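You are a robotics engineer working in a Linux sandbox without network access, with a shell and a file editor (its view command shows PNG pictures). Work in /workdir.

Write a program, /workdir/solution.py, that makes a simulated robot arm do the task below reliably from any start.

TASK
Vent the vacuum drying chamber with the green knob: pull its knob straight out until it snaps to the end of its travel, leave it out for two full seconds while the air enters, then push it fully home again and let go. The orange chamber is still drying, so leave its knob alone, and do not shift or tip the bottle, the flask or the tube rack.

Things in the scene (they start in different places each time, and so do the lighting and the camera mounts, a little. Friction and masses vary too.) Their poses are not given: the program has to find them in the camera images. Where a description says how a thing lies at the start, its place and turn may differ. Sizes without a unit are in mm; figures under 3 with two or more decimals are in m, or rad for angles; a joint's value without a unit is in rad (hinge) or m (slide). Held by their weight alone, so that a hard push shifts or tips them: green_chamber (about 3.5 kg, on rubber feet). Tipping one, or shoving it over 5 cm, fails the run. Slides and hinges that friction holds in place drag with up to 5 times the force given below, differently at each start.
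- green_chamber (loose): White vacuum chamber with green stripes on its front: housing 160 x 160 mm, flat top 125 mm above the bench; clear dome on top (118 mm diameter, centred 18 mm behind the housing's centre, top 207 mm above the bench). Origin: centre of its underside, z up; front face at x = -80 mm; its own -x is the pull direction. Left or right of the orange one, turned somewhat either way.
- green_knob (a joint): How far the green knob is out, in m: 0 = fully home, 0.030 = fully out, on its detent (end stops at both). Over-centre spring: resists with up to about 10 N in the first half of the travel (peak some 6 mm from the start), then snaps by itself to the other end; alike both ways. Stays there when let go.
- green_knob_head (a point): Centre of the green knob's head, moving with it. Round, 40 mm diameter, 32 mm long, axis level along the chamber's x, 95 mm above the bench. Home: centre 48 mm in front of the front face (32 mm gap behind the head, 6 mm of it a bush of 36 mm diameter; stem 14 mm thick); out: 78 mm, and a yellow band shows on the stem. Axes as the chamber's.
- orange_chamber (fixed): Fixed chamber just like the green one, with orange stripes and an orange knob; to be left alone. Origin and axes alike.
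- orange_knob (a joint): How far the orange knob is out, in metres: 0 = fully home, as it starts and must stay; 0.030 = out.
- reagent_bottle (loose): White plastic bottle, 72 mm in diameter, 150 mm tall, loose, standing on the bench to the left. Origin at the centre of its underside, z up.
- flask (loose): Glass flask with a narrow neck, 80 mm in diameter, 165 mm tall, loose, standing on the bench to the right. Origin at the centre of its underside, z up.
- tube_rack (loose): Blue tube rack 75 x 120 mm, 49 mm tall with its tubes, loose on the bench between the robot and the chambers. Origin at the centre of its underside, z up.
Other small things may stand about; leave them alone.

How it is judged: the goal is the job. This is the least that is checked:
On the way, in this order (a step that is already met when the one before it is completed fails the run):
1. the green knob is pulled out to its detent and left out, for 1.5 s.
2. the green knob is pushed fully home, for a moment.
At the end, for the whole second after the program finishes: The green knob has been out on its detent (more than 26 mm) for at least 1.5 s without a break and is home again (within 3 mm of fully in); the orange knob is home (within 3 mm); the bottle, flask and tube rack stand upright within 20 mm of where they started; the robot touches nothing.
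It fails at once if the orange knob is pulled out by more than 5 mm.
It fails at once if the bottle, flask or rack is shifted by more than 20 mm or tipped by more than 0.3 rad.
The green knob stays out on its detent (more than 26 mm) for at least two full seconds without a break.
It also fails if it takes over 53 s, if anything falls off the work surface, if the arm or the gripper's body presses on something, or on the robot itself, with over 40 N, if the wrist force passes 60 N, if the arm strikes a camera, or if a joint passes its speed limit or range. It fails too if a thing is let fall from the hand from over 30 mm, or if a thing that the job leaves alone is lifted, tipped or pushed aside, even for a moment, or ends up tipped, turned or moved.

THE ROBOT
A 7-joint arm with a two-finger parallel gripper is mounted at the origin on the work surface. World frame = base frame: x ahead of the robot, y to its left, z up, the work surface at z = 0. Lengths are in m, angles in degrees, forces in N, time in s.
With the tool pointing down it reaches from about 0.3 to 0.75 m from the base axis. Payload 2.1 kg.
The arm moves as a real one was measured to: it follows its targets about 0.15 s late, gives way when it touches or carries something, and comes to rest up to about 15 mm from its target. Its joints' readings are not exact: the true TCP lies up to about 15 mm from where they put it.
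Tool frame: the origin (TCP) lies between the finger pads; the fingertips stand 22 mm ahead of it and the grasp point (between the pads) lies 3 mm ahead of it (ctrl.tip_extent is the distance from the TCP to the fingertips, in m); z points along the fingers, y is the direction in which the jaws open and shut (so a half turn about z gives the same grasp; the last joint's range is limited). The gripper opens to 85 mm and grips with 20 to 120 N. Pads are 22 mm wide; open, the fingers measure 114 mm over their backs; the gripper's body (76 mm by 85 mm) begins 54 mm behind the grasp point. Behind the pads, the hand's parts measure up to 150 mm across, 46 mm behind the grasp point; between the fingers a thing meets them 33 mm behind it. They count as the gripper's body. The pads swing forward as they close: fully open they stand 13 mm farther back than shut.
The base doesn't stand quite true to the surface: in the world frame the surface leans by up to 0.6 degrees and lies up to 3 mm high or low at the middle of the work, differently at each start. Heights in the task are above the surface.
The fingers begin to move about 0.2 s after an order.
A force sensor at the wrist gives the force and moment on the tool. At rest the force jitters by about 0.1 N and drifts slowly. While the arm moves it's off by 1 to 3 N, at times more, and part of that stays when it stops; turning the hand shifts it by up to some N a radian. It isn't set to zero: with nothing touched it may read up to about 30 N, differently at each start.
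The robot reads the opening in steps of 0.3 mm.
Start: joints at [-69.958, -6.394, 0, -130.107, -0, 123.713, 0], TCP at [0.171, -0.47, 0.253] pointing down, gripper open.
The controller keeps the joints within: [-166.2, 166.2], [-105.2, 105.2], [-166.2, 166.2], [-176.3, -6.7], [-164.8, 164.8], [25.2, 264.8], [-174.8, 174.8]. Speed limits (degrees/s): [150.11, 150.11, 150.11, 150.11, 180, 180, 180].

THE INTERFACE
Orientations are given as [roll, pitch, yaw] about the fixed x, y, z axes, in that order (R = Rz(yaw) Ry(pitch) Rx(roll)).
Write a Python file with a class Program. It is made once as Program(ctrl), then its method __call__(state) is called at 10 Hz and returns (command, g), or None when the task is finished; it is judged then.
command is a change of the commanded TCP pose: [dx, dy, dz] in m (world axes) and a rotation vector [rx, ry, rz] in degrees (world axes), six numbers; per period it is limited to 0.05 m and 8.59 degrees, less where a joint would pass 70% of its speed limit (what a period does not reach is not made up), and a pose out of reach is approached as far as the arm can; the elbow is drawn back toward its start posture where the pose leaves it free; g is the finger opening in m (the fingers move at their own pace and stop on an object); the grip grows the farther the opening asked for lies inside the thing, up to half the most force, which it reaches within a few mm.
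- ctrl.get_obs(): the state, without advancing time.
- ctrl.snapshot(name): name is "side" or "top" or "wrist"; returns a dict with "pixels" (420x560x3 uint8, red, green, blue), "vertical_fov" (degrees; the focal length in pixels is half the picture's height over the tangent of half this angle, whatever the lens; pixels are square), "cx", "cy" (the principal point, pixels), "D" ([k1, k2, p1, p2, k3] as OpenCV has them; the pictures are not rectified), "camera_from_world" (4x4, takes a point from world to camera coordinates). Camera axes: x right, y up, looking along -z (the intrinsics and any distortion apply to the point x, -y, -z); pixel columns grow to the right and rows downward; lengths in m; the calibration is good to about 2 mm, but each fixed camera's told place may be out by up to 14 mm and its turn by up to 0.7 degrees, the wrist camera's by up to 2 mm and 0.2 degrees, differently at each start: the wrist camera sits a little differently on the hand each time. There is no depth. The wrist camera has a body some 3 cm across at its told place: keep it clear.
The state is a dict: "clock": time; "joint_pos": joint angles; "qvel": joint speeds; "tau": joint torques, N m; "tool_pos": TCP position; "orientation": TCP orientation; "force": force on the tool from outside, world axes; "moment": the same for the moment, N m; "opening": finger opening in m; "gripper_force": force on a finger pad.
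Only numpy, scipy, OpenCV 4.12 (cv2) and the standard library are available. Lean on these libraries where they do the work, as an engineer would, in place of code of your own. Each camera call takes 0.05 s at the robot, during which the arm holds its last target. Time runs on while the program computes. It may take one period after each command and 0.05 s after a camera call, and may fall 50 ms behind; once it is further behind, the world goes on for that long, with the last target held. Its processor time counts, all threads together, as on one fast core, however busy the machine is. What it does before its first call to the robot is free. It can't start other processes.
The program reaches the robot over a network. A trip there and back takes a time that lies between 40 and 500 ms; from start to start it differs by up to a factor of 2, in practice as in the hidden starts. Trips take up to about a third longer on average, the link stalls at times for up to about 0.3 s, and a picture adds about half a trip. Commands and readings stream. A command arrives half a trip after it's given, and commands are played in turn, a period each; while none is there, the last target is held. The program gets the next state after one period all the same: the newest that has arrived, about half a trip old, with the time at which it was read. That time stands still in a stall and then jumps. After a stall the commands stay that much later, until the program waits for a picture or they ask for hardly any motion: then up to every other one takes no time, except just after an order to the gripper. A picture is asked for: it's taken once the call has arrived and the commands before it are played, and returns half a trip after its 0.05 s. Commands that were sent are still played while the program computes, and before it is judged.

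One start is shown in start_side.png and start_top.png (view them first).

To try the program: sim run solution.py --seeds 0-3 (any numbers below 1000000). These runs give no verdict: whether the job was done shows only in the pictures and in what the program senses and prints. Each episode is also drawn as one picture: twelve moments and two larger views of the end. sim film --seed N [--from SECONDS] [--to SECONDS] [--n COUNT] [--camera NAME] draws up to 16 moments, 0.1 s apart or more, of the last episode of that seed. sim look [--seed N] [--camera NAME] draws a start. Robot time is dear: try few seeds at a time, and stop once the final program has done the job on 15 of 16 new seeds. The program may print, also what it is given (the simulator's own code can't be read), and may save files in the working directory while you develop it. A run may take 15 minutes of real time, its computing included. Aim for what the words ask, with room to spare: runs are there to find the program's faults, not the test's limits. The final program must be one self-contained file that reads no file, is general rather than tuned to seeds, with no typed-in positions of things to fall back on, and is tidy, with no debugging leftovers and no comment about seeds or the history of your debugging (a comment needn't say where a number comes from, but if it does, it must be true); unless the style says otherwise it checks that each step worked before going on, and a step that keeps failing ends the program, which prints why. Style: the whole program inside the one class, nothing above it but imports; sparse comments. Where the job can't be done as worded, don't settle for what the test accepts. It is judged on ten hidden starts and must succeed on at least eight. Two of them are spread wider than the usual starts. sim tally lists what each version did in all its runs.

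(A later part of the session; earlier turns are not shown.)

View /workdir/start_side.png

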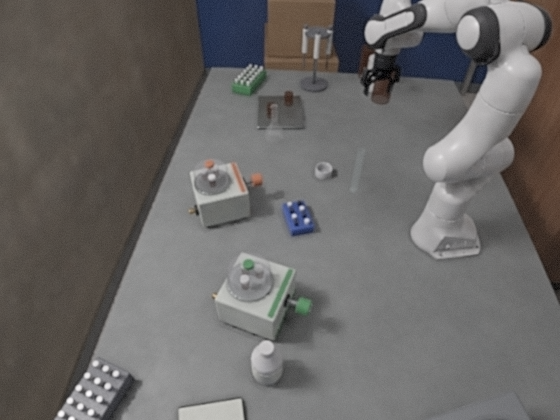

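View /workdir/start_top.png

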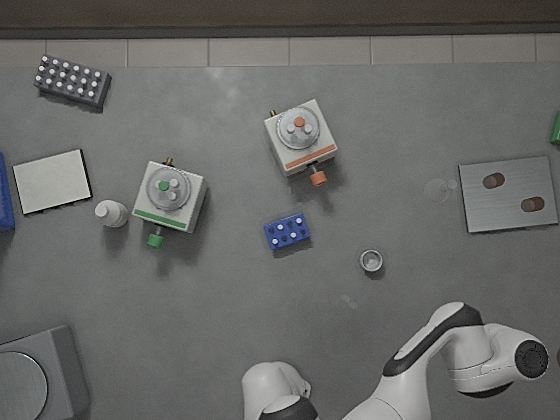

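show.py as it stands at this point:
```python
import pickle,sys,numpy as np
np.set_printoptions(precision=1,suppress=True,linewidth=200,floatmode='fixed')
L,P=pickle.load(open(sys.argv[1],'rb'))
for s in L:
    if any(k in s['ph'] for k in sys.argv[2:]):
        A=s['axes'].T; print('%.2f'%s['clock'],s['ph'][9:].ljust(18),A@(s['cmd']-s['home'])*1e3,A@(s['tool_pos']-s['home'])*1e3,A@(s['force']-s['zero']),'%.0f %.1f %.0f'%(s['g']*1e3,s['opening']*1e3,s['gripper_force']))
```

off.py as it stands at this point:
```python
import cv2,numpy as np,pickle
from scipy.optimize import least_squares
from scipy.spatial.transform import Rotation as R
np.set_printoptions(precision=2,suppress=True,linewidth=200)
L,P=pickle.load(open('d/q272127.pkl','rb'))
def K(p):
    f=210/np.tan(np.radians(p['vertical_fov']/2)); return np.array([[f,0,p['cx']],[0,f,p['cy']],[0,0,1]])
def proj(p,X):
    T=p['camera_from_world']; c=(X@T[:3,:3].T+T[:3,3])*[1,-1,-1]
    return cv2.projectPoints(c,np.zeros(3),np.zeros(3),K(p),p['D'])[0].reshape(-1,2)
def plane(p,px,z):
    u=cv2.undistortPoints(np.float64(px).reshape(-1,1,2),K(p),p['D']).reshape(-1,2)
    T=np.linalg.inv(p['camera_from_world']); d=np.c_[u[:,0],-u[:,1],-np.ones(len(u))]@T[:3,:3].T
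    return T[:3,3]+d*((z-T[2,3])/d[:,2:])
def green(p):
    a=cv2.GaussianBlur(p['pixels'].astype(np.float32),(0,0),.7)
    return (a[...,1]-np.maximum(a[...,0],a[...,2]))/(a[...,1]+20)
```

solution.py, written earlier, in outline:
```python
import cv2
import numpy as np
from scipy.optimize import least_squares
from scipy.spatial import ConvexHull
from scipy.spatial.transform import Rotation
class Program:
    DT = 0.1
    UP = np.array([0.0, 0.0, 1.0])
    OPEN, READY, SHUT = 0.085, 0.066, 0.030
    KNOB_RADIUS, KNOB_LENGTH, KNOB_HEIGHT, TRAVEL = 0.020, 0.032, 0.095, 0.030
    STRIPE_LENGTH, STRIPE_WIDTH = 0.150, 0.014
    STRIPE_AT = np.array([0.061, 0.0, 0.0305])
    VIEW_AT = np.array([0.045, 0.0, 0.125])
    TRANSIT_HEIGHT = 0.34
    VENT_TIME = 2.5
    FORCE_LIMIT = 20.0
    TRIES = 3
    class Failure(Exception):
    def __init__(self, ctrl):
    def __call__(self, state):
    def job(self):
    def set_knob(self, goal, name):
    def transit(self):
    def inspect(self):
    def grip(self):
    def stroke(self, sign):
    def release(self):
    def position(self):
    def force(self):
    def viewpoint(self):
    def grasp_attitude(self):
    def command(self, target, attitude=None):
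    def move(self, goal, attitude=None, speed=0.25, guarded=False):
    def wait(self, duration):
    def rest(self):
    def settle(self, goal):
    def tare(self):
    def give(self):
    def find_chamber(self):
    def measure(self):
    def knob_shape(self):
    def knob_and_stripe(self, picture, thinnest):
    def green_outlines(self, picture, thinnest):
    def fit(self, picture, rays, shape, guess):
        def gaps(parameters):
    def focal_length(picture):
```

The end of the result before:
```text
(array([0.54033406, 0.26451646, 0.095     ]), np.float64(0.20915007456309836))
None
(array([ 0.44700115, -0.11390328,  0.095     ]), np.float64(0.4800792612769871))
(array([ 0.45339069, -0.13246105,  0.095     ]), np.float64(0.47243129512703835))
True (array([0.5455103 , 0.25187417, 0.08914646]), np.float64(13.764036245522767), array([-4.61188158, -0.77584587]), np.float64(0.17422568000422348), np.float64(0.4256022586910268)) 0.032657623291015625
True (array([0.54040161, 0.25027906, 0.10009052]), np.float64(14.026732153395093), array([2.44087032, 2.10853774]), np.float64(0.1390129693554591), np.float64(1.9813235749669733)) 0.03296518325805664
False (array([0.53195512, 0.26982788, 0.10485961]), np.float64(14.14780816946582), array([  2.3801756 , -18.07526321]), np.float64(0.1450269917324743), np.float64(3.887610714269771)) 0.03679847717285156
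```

```bash
cd /workdir; cat solution.py wrap.txt > dev.py; sim run dev.py --seeds 1
```

```text
seed 1: ran (29.42 s)
  peaks (forces smoothed over 0.04 s; joint_speed as a share of its limit): {'wrist_N': 13.76, 'joint_speed': 0.19}
  printed:
    6.2 True (array([ 0.4637, -0.148 ,  0.092 ]), np.float64(28.49794108605348), array([-2.9898,  1.0519]), np.float64(0.1895554031393613), np.float64(0.7234875084827446)) cpu 0.03
    7.5 True (array([ 0.4626, -0.1471,  0.0906]), np.float64(28.53782775978422), array([-2.7164,  1.0844]), np.float64(0.1961273947984926), np.float64(0.8538092039214918)) cpu 0.03
    17.0 True (array([ 0.4632, -0.1479,  0.0906]), np.float64(28.93951007711816), array([-34.512 ,   1.2468]), np.float64(0.21611238537941357), np.float64(0.8339303185501497)) cpu 0.03
    Knob seen 34.5 mm out. 
    26.3 False None cpu 0.01
    27.1 False None cpu 0.01
    27.9 False None cpu 0.01
    Stopped: the wrist camera cannot make out the knob and the stripe
    d/r692061.pkl
seed 1 drawn, picture: /workdir/pics/film_4_1.png
1 run
```

```bash
cd /workdir; python3 show.py d/r692061.pkl grip stroke release; python3 -c "
import cv2,numpy as np,pickle
L,P=pickle.load(open('d/r692061.pkl','rb'))
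im=[p['pixels'][...,::-1] for p in P[1:]]
cv2.imwrite('m.png',np.vstack([np.hstack(im[:2]),np.hstack(im[2:4])]))"
```

View /workdir/m.png

View /workdir/pics/film_4_1.png

```text
7.46 grip/move          [ 43.7  -1.2 123.9] [ 43.3   2.3 125.3] [-0.7 -2.5 -1.6] 66 85.1 0
7.77 grip/move          [ 38.5  -1.0 117.0] [ 43.7   2.4 125.6] [-0.5 -2.5 -1.8] 66 85.1 0
7.86 grip/move          [ 30.6  -0.6 106.5] [ 43.7   2.4 125.6] [-0.5 -2.6 -1.9] 66 85.1 0
7.96 grip/move          [21.4 -0.1 94.2] [ 43.5   2.2 125.5] [-0.2 -2.4 -1.6] 66 85.1 0
8.07 grip/move          [12.2  0.3 81.9] [ 40.7   2.0 122.6] [ 0.1 -1.2 -1.0] 66 71.5 0
8.17 grip/move          [ 4.3  0.7 71.4] [ 34.1   2.0 113.8] [ 0.2 -3.2 -1.3] 66 66.1 0
8.26 grip/move          [-0.9  1.0 64.5] [ 25.8   2.2 101.7] [-0.6 -2.8 -1.8] 66 66.1 0
8.37 grip/move          [-2.7  1.1 62.0] [15.5  3.0 86.3] [-0.8 -2.3 -1.6] 66 66.1 0
8.47 grip/move          [-2.7  1.1 59.7] [ 7.0  3.7 74.2] [0.0 0.0 0.0] 66 66.1 0
8.57 grip/move          [-2.7  1.1 53.2] [ 0.7  4.2 65.7] [-0.4  0.2 -0.0] 66 66.1 0
8.67 grip/move          [-2.7  1.1 43.5] [-2.4  4.4 61.8] [-0.5  0.3  0.5] 66 66.1 0
8.77 grip/move          [-2.7  1.1 32.0] [-2.6  4.4 60.7] [ 0.3 -0.1  1.3] 66 66.1 0
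8.87 grip/move          [-2.7  1.1 20.5] [-2.8  4.5 58.6] [-0.4 -0.2  2.0] 66 66.1 0
8.97 grip/move          [-2.7  1.1 10.8] [-3.5  5.1 51.9] [-0.2 -0.1  1.6] 66 66.1 0
9.07 grip/move          [-2.7  1.1  4.3] [-4.2  5.7 41.4] [ 0.0 -0.0  1.3] 66 66.1 0
9.17 grip/move          [-2.7  1.1  2.0] [-4.5  6.0 28.9] [-0.1  0.2  1.0] 66 66.1 0
9.26 grip/settle/rest/wait [-2.7  1.1  2.0] [-4.5  5.8 17.8] [0.4 0.3 1.0] 66 66.1 0
9.37 grip/settle/rest/wait [-2.7  1.1  2.0] [-4.1  5.3  7.3] [-0.3 -0.4  0.6] 66 66.1 0
9.47 grip/settle/rest/wait [-2.7  1.1  2.0] [-3.9  4.9  1.6] [0.1 0.3 0.3] 66 66.1 0
9.57 grip/settle/move   [-2.4 -0.2  2.6] [-3.6  4.7  0.2] [0.1 0.3 1.1] 66 66.1 0
9.67 grip/settle/move   [-2.1 -1.4  3.2] [-3.4  4.4  0.4] [0.2 0.1 1.2] 66 66.1 0
9.76 grip/settle/rest/wait [-2.1 -1.4  3.2] [-3.3  4.3  0.4] [0.0 0.2 1.3] 66 66.1 0
9.87 grip/settle/rest/wait [-2.1 -1.4  3.2] [-3.2  4.2  0.4] [0.0 0.1 1.1] 66 66.1 0
9.97 grip/settle/rest/wait [-2.1 -1.4  3.2] [-2.7  3.7  0.9] [-0.2  0.2  0.7] 66 66.1 0
10.07 grip/tare          [-2.1 -1.4  3.2] [-2.2  3.1  1.4] [0.3 0.0 1.0] 66 66.1 0
10.17 grip/tare          [-2.1 -1.4  3.2] [-2.0  3.0  1.5] [0.0 0.1 1.2] 66 66.1 0
10.27 grip/tare          [-2.1 -1.4  3.2] [-2.0  3.0  1.5] [0.1 0.0 1.0] 66 66.1 0
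10.37 grip               [-2.1 -1.4  3.2] [-2.0  3.0  1.5] [-0.1 -0.0 -0.1] 60 66.1 0
10.46 grip               [-2.1 -1.4  3.2] [-2.1  3.0  1.5] [ 0.0  0.1 -0.0] 54 66.1 0
10.57 grip               [-2.1 -1.4  3.2] [-2.1  3.0  1.5] [ 0.0  0.0 -0.1] 48 66.1 0
10.66 grip               [-2.1 -1.4  3.2] [-2.1  3.0  1.5] [0.1 0.1 0.1] 45 66.1 0
10.77 grip               [-2.1 -1.4  3.2] [-2.1  3.0  1.5] [ 0.1 -0.2  0.0] 42 60.0 0
10.87 grip               [-2.1 -1.4  3.2] [-2.1  3.0  1.5] [-0.0 -0.0 -0.1] 39 53.9 0
10.97 grip               [-2.1 -1.4  3.2] [-2.1  3.0  1.5] [ 0.1 -0.1  0.0] 36 48.1 0
11.07 grip               [-2.1 -1.1  3.4] [-1.7  3.7  1.7] [-1.9  4.4  2.8] 33 45.1 2
11.15 grip               [-2.1 -0.7  3.6] [-1.5  4.5  1.8] [-2.4  6.1  3.7] 30 42.0 3
11.27 grip               [-2.1 -0.4  3.7] [-1.5  4.9  2.1] [-1.9  4.8  2.4] 30 39.3 22
11.37 grip               [-2.1  0.0  4.0] [-1.5  4.9  2.2] [-3.1  5.3  4.5] 30 38.6 60
11.47 grip               [-2.1  0.4  4.3] [-1.5  4.9  2.2] [-2.9  5.3  4.5] 30 38.6 60
11.57 grip               [-2.1  0.8  4.6] [-1.5  4.9  2.2] [-3.0  5.3  4.4] 30 38.6 60
11.67 grip               [-2.1  1.2  4.9] [-1.5  4.9  2.2] [-2.9  5.2  4.4] 30 38.6 60
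11.77 stroke             [-3.6  1.5  5.2] [-1.5  4.9  2.2] [-2.9  5.2  4.6] 30 38.6 60
11.87 stroke             [-5.1  1.9  5.4] [-1.5  4.9  2.2] [-2.6  5.1  4.1] 30 38.6 60
11.97 stroke             [-6.6  2.2  5.7] [-1.5  4.9  2.2] [-2.2  4.7  3.7] 30 38.6 60
12.07 stroke             [-8.1  2.4  5.8] [-1.6  4.9  2.2] [-1.1  3.8  2.6] 30 38.6 60
12.17 stroke             [-9.6  2.6  5.8] [-1.6  5.0  2.2] [0.0 3.1 1.6] 30 38.6 60
12.27 stroke             [-11.1   2.7   5.8] [-1.6  5.0  2.2] [1.1 2.3 0.7] 30 38.6 60
12.37 stroke             [-12.6   2.7   5.8] [-1.7  5.1  2.2] [2.2 1.8 0.1] 30 38.6 60
12.47 stroke             [-14.1   2.7   5.8] [-1.8  5.1  2.2] [3.2 1.7 0.2] 30 38.6 60
12.57 stroke             [-15.6   2.7   5.8] [-2.4  5.1  2.2] [3.8 1.7 0.1] 30 38.6 60
12.67 stroke             [-17.1   2.8   5.8] [-3.3  5.1  2.2] [ 4.5  1.8 -0.2] 30 38.6 60
12.77 stroke             [-18.6   2.8   5.8] [-4.3  5.1  2.2] [ 4.7  1.6 -0.6] 30 38.6 60
12.86 stroke             [-20.1   2.8   5.8] [-5.2  5.2  2.2] [ 5.5  1.8 -1.1] 30 38.6 60
12.97 stroke             [-21.6   2.9   5.8] [-6.2  5.2  2.2] [ 6.1  1.9 -0.9] 30 38.6 60
13.07 stroke             [-23.1   2.9   5.8] [-7.3  5.2  2.2] [ 6.3  1.8 -1.0] 30 38.6 60
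13.17 stroke             [-24.6   3.0   5.8] [-8.5  5.2  2.2] [ 6.4  2.2 -0.7] 30 38.6 60
13.25 stroke             [-26.1   3.0   5.8] [-9.7  5.3  2.2] [ 6.8  2.1 -0.8] 30 38.6 60
13.37 stroke             [-27.6   3.1   5.8] [-11.7   5.3   2.2] [ 6.2  2.1 -0.6] 30 38.6 60
13.47 stroke             [-29.1   3.1   5.8] [-13.8   5.4   2.3] [ 5.0  1.9 -0.3] 30 38.6 60
13.57 stroke             [-30.6   3.2   5.8] [-16.3   5.4   2.3] [3.7 2.0 0.3] 30 38.6 60
13.67 stroke             [-32.1   3.2   5.8] [-19.5   5.5   2.3] [2.4 2.2 0.8] 30 38.6 60
13.77 stroke             [-33.6   3.3   5.8] [-23.3   5.6   2.3] [0.0 2.2 1.3] 30 38.6 60
13.87 stroke             [-35.1   3.4   5.8] [-27.3   5.7   2.3] [-1.1  2.1  1.0] 30 38.6 60
13.97 stroke             [-36.6   3.4   5.8] [-30.0   5.8   2.3] [-0.7  1.7  0.1] 30 38.6 60
14.07 stroke             [-38.1   3.4   5.8] [-30.9   5.8   2.3] [0.1 1.2 0.2] 30 38.6 60
14.17 stroke             [-39.6   3.4   5.8] [-31.3   5.8   2.3] [0.9 1.2 0.6] 30 38.6 60
14.25 stroke             [-41.1   3.4   5.8] [-31.8   5.8   2.3] [ 3.2  1.7 -0.9] 30 38.6 60
14.37 stroke             [-42.6   3.4   5.8] [-31.8   5.8   2.3] [ 3.6  1.8 -0.7] 30 38.6 60
14.47 release/move       [-39.7   3.4   5.8] [-31.9   5.8   2.3] [ 4.6  2.0 -1.0] 85 38.6 60
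14.57 release/move       [-34.1   3.4   5.8] [-31.9   5.8   2.2] [ 5.7  2.0 -1.2] 85 38.6 60
14.67 release/move       [-31.2   3.4   5.8] [-31.9   5.8   2.2] [ 7.0  2.1 -1.4] 85 38.6 60
14.77 release            [-31.2   3.4   5.8] [-31.9   5.8   2.2] [ 6.4  2.3 -1.3] 85 38.6 60
14.87 release            [-31.2   3.4   5.8] [-32.5   5.3   2.3] [-0.3  0.2 -0.0] 85 51.9 0
14.97 release/move       [-31.2   3.4   9.0] [-32.6   5.2   2.3] [ 0.1  0.2 -0.1] 85 66.4 0
15.07 release/move       [-31.2   3.4  17.9] [-32.6   5.2   2.3] [ 0.1  0.2 -0.0] 85 80.0 0
15.17 release/move       [-31.2   3.4  30.7] [-32.6   5.2   2.3] [ 0.1  0.2 -0.2] 85 85.1 0
15.27 release/move       [-31.2   3.4  45.0] [-32.3   4.8   3.1] [-0.1  0.7 -0.7] 85 85.1 0
15.36 release/move       [-31.2   3.4  57.9] [-30.8   3.2   6.5] [-0.1 -0.4 -1.0] 85 85.1 0
15.46 release/move       [-31.2   3.4  66.8] [-27.9  -0.1  15.1] [-0.3  0.1 -0.9] 85 85.1 0
15.53 release/move       [-31.2   3.4  70.0] [-26.5  -1.6  24.6] [-0.0  0.6 -0.8] 85 85.1 0
16.97 grip/move          [ 42.4  -1.8 123.8] [ 46.7  -2.6 124.3] [-0.2  0.1  0.1] 66 85.1 0
17.27 grip/move          [ 33.8  -1.8 117.0] [ 46.8  -2.7 124.5] [-0.0  0.2  0.0] 66 85.1 0
17.37 grip/move          [ 20.9  -1.7 106.8] [ 46.7  -2.7 124.5] [-0.1 -0.1 -0.2] 66 85.1 0
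17.47 grip/move          [ 5.8 -1.6 94.7] [ 46.1  -2.7 124.2] [0.6 0.2 0.3] 66 83.7 0
17.52 grip/move          [-9.4 -1.5 82.7] [ 44.7  -3.0 123.2] [1.3 0.1 0.7] 66 77.3 0
17.67 grip/move          [-22.3  -1.4  72.5] [ 29.8  -1.6 111.5] [ 0.5 -0.2  0.7] 66 66.1 0
17.77 grip/move          [-30.9  -1.3  65.6] [14.1 -0.8 98.4] [-0.2  0.4  0.4] 66 66.1 0
17.87 grip/move          [-33.9  -1.3  63.2] [-1.9 -1.6 84.0] [ 1.1 -0.6  0.3] 66 66.1 0
17.96 grip/move          [-33.9  -1.3  61.0] [-15.3  -2.1  72.1] [0.0 0.0 0.0] 66 66.1 0
18.07 grip/move          [-33.9  -1.3  54.5] [-26.9  -1.9  62.1] [0.0 0.1 0.8] 66 66.1 0
18.17 grip/move          [-33.9  -1.3  44.7] [-31.8  -1.3  58.2] [-0.9  0.0  0.7] 66 66.1 0
18.27 grip/move          [-33.9  -1.3  33.2] [-32.5  -0.8  57.8] [-0.1 -0.4  1.4] 66 66.1 0
18.37 grip/move          [-33.9  -1.3  21.8] [-32.9  -0.4  56.4] [ 0.6 -0.6  1.5] 66 66.1 0
18.47 grip/move          [-33.9  -1.3  12.0] [-34.3   1.2  51.5] [ 0.1 -0.0  2.3] 66 66.1 0
18.56 grip/move          [-33.9  -1.3   5.5] [-35.7   2.6  43.2] [-0.8 -0.0  1.8] 66 66.1 0
18.67 grip/move          [-33.9  -1.3   3.2] [-36.7   3.3  30.2] [ 0.1 -0.2  1.1] 66 66.1 0
18.77 grip/settle/rest/wait [-33.9  -1.3   3.2] [-36.8   3.0  18.1] [-0.2  0.7  1.1] 66 66.1 0
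18.87 grip/settle/rest/wait [-33.9  -1.3   3.2] [-36.6   2.3   8.3] [-0.1 -0.1  1.3] 66 66.1 0
18.97 grip/settle/rest/wait [-33.9  -1.3   3.2] [-36.5   1.9   2.5] [0.0 0.1 0.3] 66 66.1 0
19.07 grip/tare          [-33.9  -1.3   3.2] [-36.3   1.6   1.3] [-0.4 -0.0  0.8] 66 66.1 0
19.17 grip/tare          [-33.9  -1.3   3.2] [-36.0   1.3   1.4] [-0.2 -0.2  1.1] 66 66.1 0
19.26 grip/tare          [-33.9  -1.3   3.2] [-36.0   1.3   1.4] [-0.2 -0.2  1.0] 66 66.1 0
19.36 grip               [-33.9  -1.3   3.2] [-35.9   1.3   1.4] [ 0.1  0.1 -0.0] 60 66.1 0
19.47 grip               [-33.9  -1.3   3.2] [-35.9   1.3   1.4] [-0.0 -0.0  0.1] 54 66.1 0
19.57 grip               [-33.9  -1.3   3.2] [-35.8   1.4   1.4] [ 0.1 -0.0  0.1] 48 66.1 0
19.67 grip               [-33.9  -1.3   3.2] [-35.8   1.4   1.4] [-0.0  0.1  0.1] 45 66.1 0
19.77 grip               [-33.9  -1.3   3.2] [-35.7   1.4   1.4] [-0.1 -0.0 -0.1] 42 60.0 0
19.86 grip               [-33.9  -1.3   3.2] [-35.7   1.4   1.4] [ 0.0 -0.0  0.0] 39 53.9 0
19.97 grip               [-33.9  -1.3   3.2] [-34.9   2.5   1.5] [0.5 0.8 0.2] 36 48.1 0
20.07 grip               [-33.9  -1.1   3.2] [-34.3   3.5   1.5] [-1.7  2.8  1.2] 33 45.1 1
20.17 grip               [-33.9  -0.7   3.5] [-34.1   4.0   1.6] [-2.6  5.6  4.0] 30 42.0 3
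20.26 grip               [-33.9  -0.5   3.6] [-34.1   4.1   1.9] [-0.8  4.0  2.1] 30 39.3 23
20.37 grip               [-33.9  -0.1   3.8] [-34.0   4.0   2.0] [-2.4  5.0  4.0] 30 38.6 59
20.47 grip               [-33.9   0.2   4.1] [-34.0   4.0   2.0] [-2.3  5.1  4.0] 30 38.6 59
20.57 grip               [-33.9   0.6   4.3] [-34.0   4.0   2.0] [-2.3  5.1  4.0] 30 38.6 59
20.67 grip               [-33.9   1.0   4.5] [-34.0   4.0   2.0] [-2.2  5.1  3.9] 30 38.6 59
20.77 stroke             [-35.4   1.3   4.8] [-34.0   4.0   2.0] [-2.3  4.9  4.2] 30 38.6 59
20.87 stroke             [-36.9   1.6   5.1] [-34.0   4.1   2.0] [-2.5  4.6  4.1] 30 38.6 59
20.97 stroke             [-38.4   1.9   5.3] [-34.0   4.1   2.0] [-2.1  4.2  3.6] 30 38.6 59
21.07 stroke             [-39.9   2.1   5.4] [-34.1   4.1   2.0] [-1.0  3.5  2.6] 30 38.6 60
21.17 stroke             [-41.4   2.2   5.4] [-34.1   4.2   2.0] [0.4 3.1 1.7] 30 38.6 60
21.27 stroke             [-42.9   2.3   5.4] [-34.2   4.2   2.0] [1.4 2.7 1.1] 30 38.6 60
21.37 stroke             [-44.4   2.4   5.4] [-34.3   4.2   2.0] [3.3 2.4 0.3] 30 38.6 60
21.47 stroke             [-45.9   2.5   5.4] [-34.4   4.2   2.0] [ 4.7  2.3 -0.5] 30 38.6 60
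21.57 stroke             [-47.4   2.6   5.4] [-34.5   4.2   2.0] [ 6.1  2.1 -1.0] 30 38.6 60
21.67 stroke             [-48.9   2.6   5.4] [-34.5   4.2   2.0] [ 7.3  2.2 -1.1] 30 38.6 60
21.77 stroke             [-50.4   2.7   5.4] [-34.6   4.2   1.9] [ 8.7  2.3 -1.6] 30 38.6 60
21.87 stroke             [-51.9   2.8   5.4] [-34.6   4.2   1.9] [ 9.9  2.3 -1.6] 30 38.6 60
21.97 stroke             [-53.4   2.9   5.3] [-34.6   4.2   1.9] [11.2  2.5 -2.2] 30 38.6 60
22.06 stroke             [-54.9   3.0   5.2] [-34.7   4.2   1.9] [12.3  2.5 -2.5] 30 38.6 60
22.17 stroke             [-56.4   3.1   5.1] [-34.7   4.2   1.9] [13.9  2.5 -2.7] 30 38.6 60
22.26 stroke             [-57.9   3.1   5.0] [-35.2   4.0   1.9] [13.7  1.8 -2.3] 30 38.6 60
22.37 stroke             [-59.4   3.2   5.0] [-37.0   3.5   1.9] [12.8  1.8 -2.1] 30 38.6 60
22.47 stroke             [-60.9   3.2   4.9] [-39.0   3.1   1.9] [12.6  1.2 -1.8] 30 38.6 60
22.57 stroke             [-62.4   3.2   4.9] [-40.8   3.0   1.9] [12.8  1.3 -2.2] 30 38.6 60
22.67 stroke             [-63.9   3.2   4.8] [-42.4   2.9   1.9] [12.5  0.8 -2.0] 30 38.6 60
22.77 stroke             [-65.4   3.2   4.8] [-43.7   2.9   1.9] [12.7  0.9 -1.8] 30 38.6 60
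22.87 stroke             [-66.9   3.2   4.7] [-45.1   2.9   1.9] [13.0  0.8 -1.9] 30 38.6 60
22.97 stroke             [-68.4   3.2   4.7] [-46.5   2.8   1.9] [13.1  1.1 -1.8] 30 38.6 60
23.07 stroke             [-69.9   3.2   4.7] [-47.9   2.8   1.9] [13.0  1.2 -1.9] 30 38.6 60
23.17 stroke             [-71.4   3.2   4.6] [-49.4   2.8   1.9] [12.9  0.6 -1.9] 30 38.6 60
23.27 stroke             [-72.9   3.2   4.6] [-50.9   2.8   1.9] [12.9  0.9 -2.0] 30 38.6 60
23.37 stroke             [-74.4   3.2   4.5] [-52.4   2.7   1.9] [12.6  0.6 -1.8] 30 38.6 60
23.47 stroke             [-75.9   3.2   4.5] [-53.8   2.7   1.9] [12.9  0.6 -1.7] 30 38.6 60
23.57 stroke             [-77.4   3.2   4.5] [-55.3   2.7   1.9] [12.7  1.0 -1.9] 30 38.6 60
23.66 stroke             [-78.9   3.2   4.5] [-56.6   2.7   1.9] [12.6  0.6 -1.7] 30 38.6 60
23.76 release/move       [-75.8   3.2   4.5] [-58.1   2.7   1.9] [13.0  0.6 -1.6] 85 38.6 60
23.87 release/move       [-68.2   3.2   4.5] [-59.7   2.7   1.9] [12.9  0.7 -1.8] 85 38.6 60
23.97 release/move       [-60.6   3.2   4.5] [-61.1   2.7   1.9] [12.9  0.8 -1.6] 85 38.6 60
24.07 release/move       [-57.5   3.2   4.5] [-61.6   2.7   2.0] [11.0  0.1 -1.8] 85 38.6 60
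24.17 release            [-57.5   3.2   4.5] [-64.0   2.6   1.3] [-0.5  0.6  0.1] 85 51.9 0
24.27 release/move       [-57.5   3.2   7.7] [-64.1   2.7   1.2] [ 0.0 -0.3  0.2] 85 66.4 0
24.37 release/move       [-57.5   3.2  16.8] [-61.7   3.9   1.5] [ 0.3  0.1 -0.5] 85 80.0 0
24.47 release/move       [-57.5   3.2  29.9] [-59.5   4.4   2.1] [ 0.3  0.2 -0.0] 85 85.1 0
24.57 release/move       [-57.5   3.2  44.5] [-58.7   3.8   2.8] [-0.3  0.3 -0.6] 85 85.1 0
24.67 release/move       [-57.5   3.2  57.7] [-56.9   1.5   6.1] [ 0.1  0.9 -1.3] 85 85.1 0
24.77 release/move       [-57.5   3.2  66.8] [-54.5  -1.5  14.4] [ 1.0 -0.6 -1.9] 85 85.1 0
24.87 release/move       [-57.5   3.2  70.0] [-53.0  -3.1  28.1] [ 0.1  0.4 -0.7] 85 85.1 0
```

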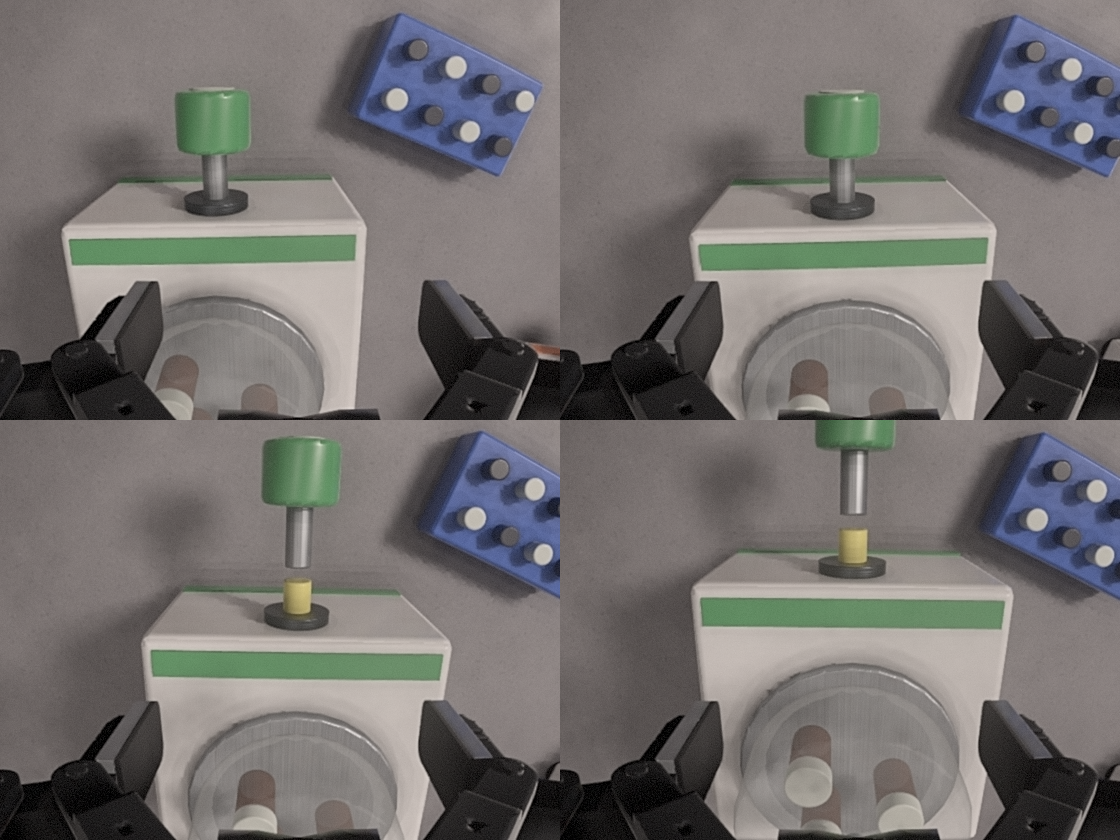

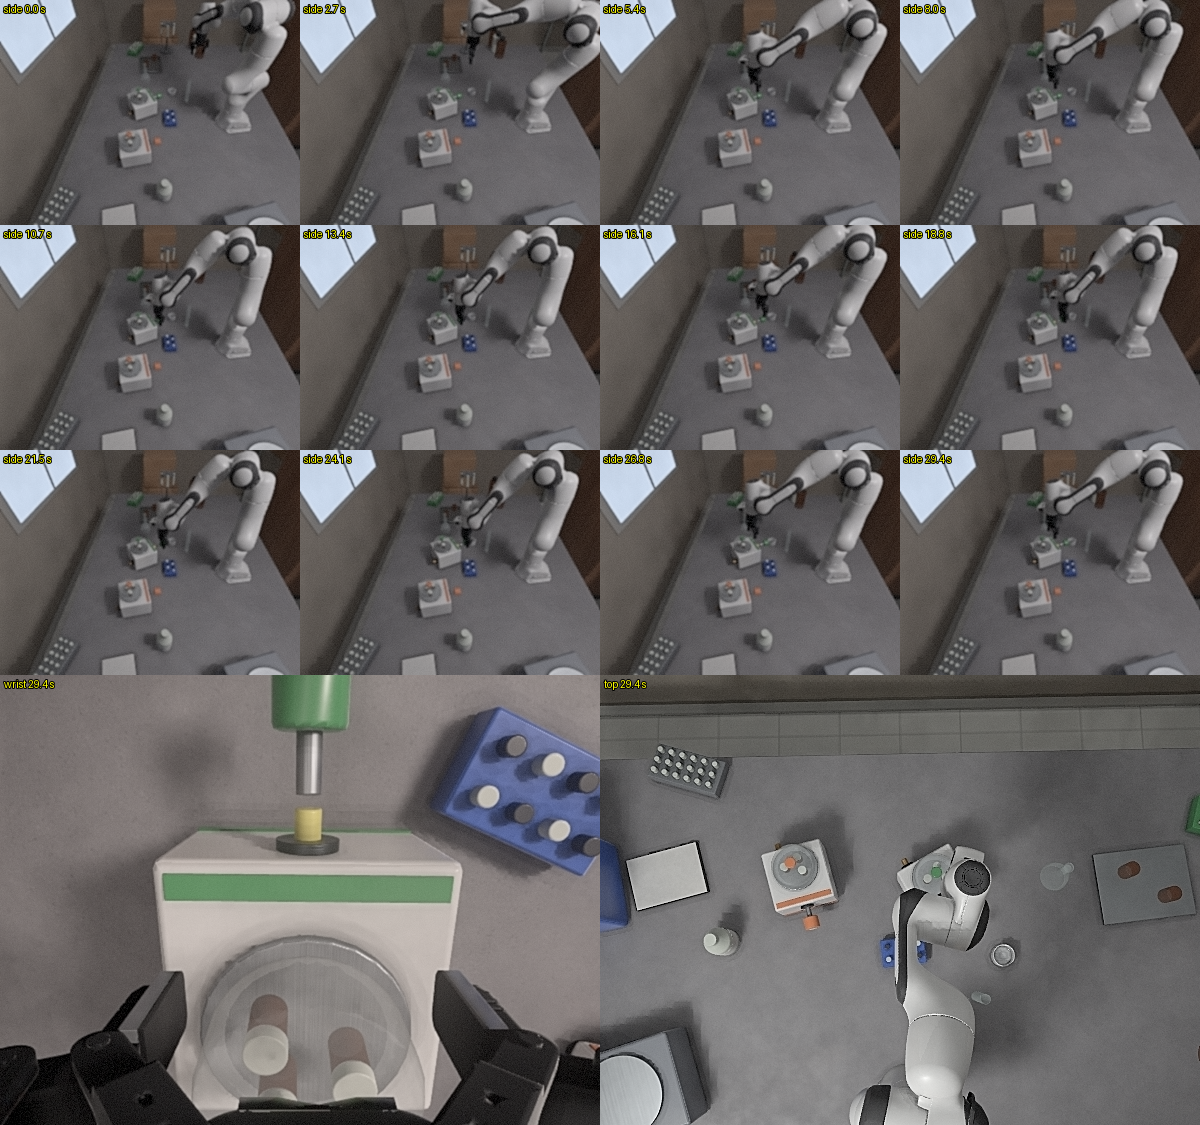

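```bash
cd /workdir; cat > t2.py <<'E'
import pickle,numpy as np,cv2,sys
from solution import Program
from off import proj
from scipy.spatial.transform import Rotation as R
L,P=pickle.load(open(sys.argv[1],'rb'))
class C:
    def get_obs(s): return L[0]
    def snapshot(s,n): return s.p
c=C(); g=Program(c); ims=[]
for i in sys.argv[2:]:
    p=c.p=P[int(i)]; print(g.measure(),g.home*1e3,g.extension*1e3)
    im=cv2.resize(p['pixels'][...,::-1],None,fx=3,fy=3,interpolation=cv2.INTER_CUBIC)
    S=g.STRIPE_AT+.5*np.array([[a*g.STRIPE_WIDTH,b*g.STRIPE_LENGTH,0] for a in(-1,1) for b in(-1,1)])
    F=np.array([[.048,b*.08,z] for z in(-.09,.03) for b in(-1,1)])
    a=np.linspace(0,6.28,30); B=np.array([[x,.018*np.cos(t),.018*np.sin(t)] for x in(.042,.048) for t in a])
    for X in (g.knob+g.knob_shape()@g.axes.T,g.home+S@g.axes.T,g.home+F@g.axes.T,g.home+B@g.axes.T):
        q=(proj(p,X)+.5)*3-.5; cv2.polylines(im,[cv2.convexHull(np.int32(q.round()))],True,(0,0,255),1)
    ims.append(im[:900,380:1400])
cv2.imwrite('m.png',np.hstack(ims))
E
python3 t2.py d/r692061.pkl 2 3
```

View /workdir/m.png

```text
True [ 462.6  -147.12   90.57] 2.716369086687754
True [ 463.24 -147.89   90.64] 34.51199984127648
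```

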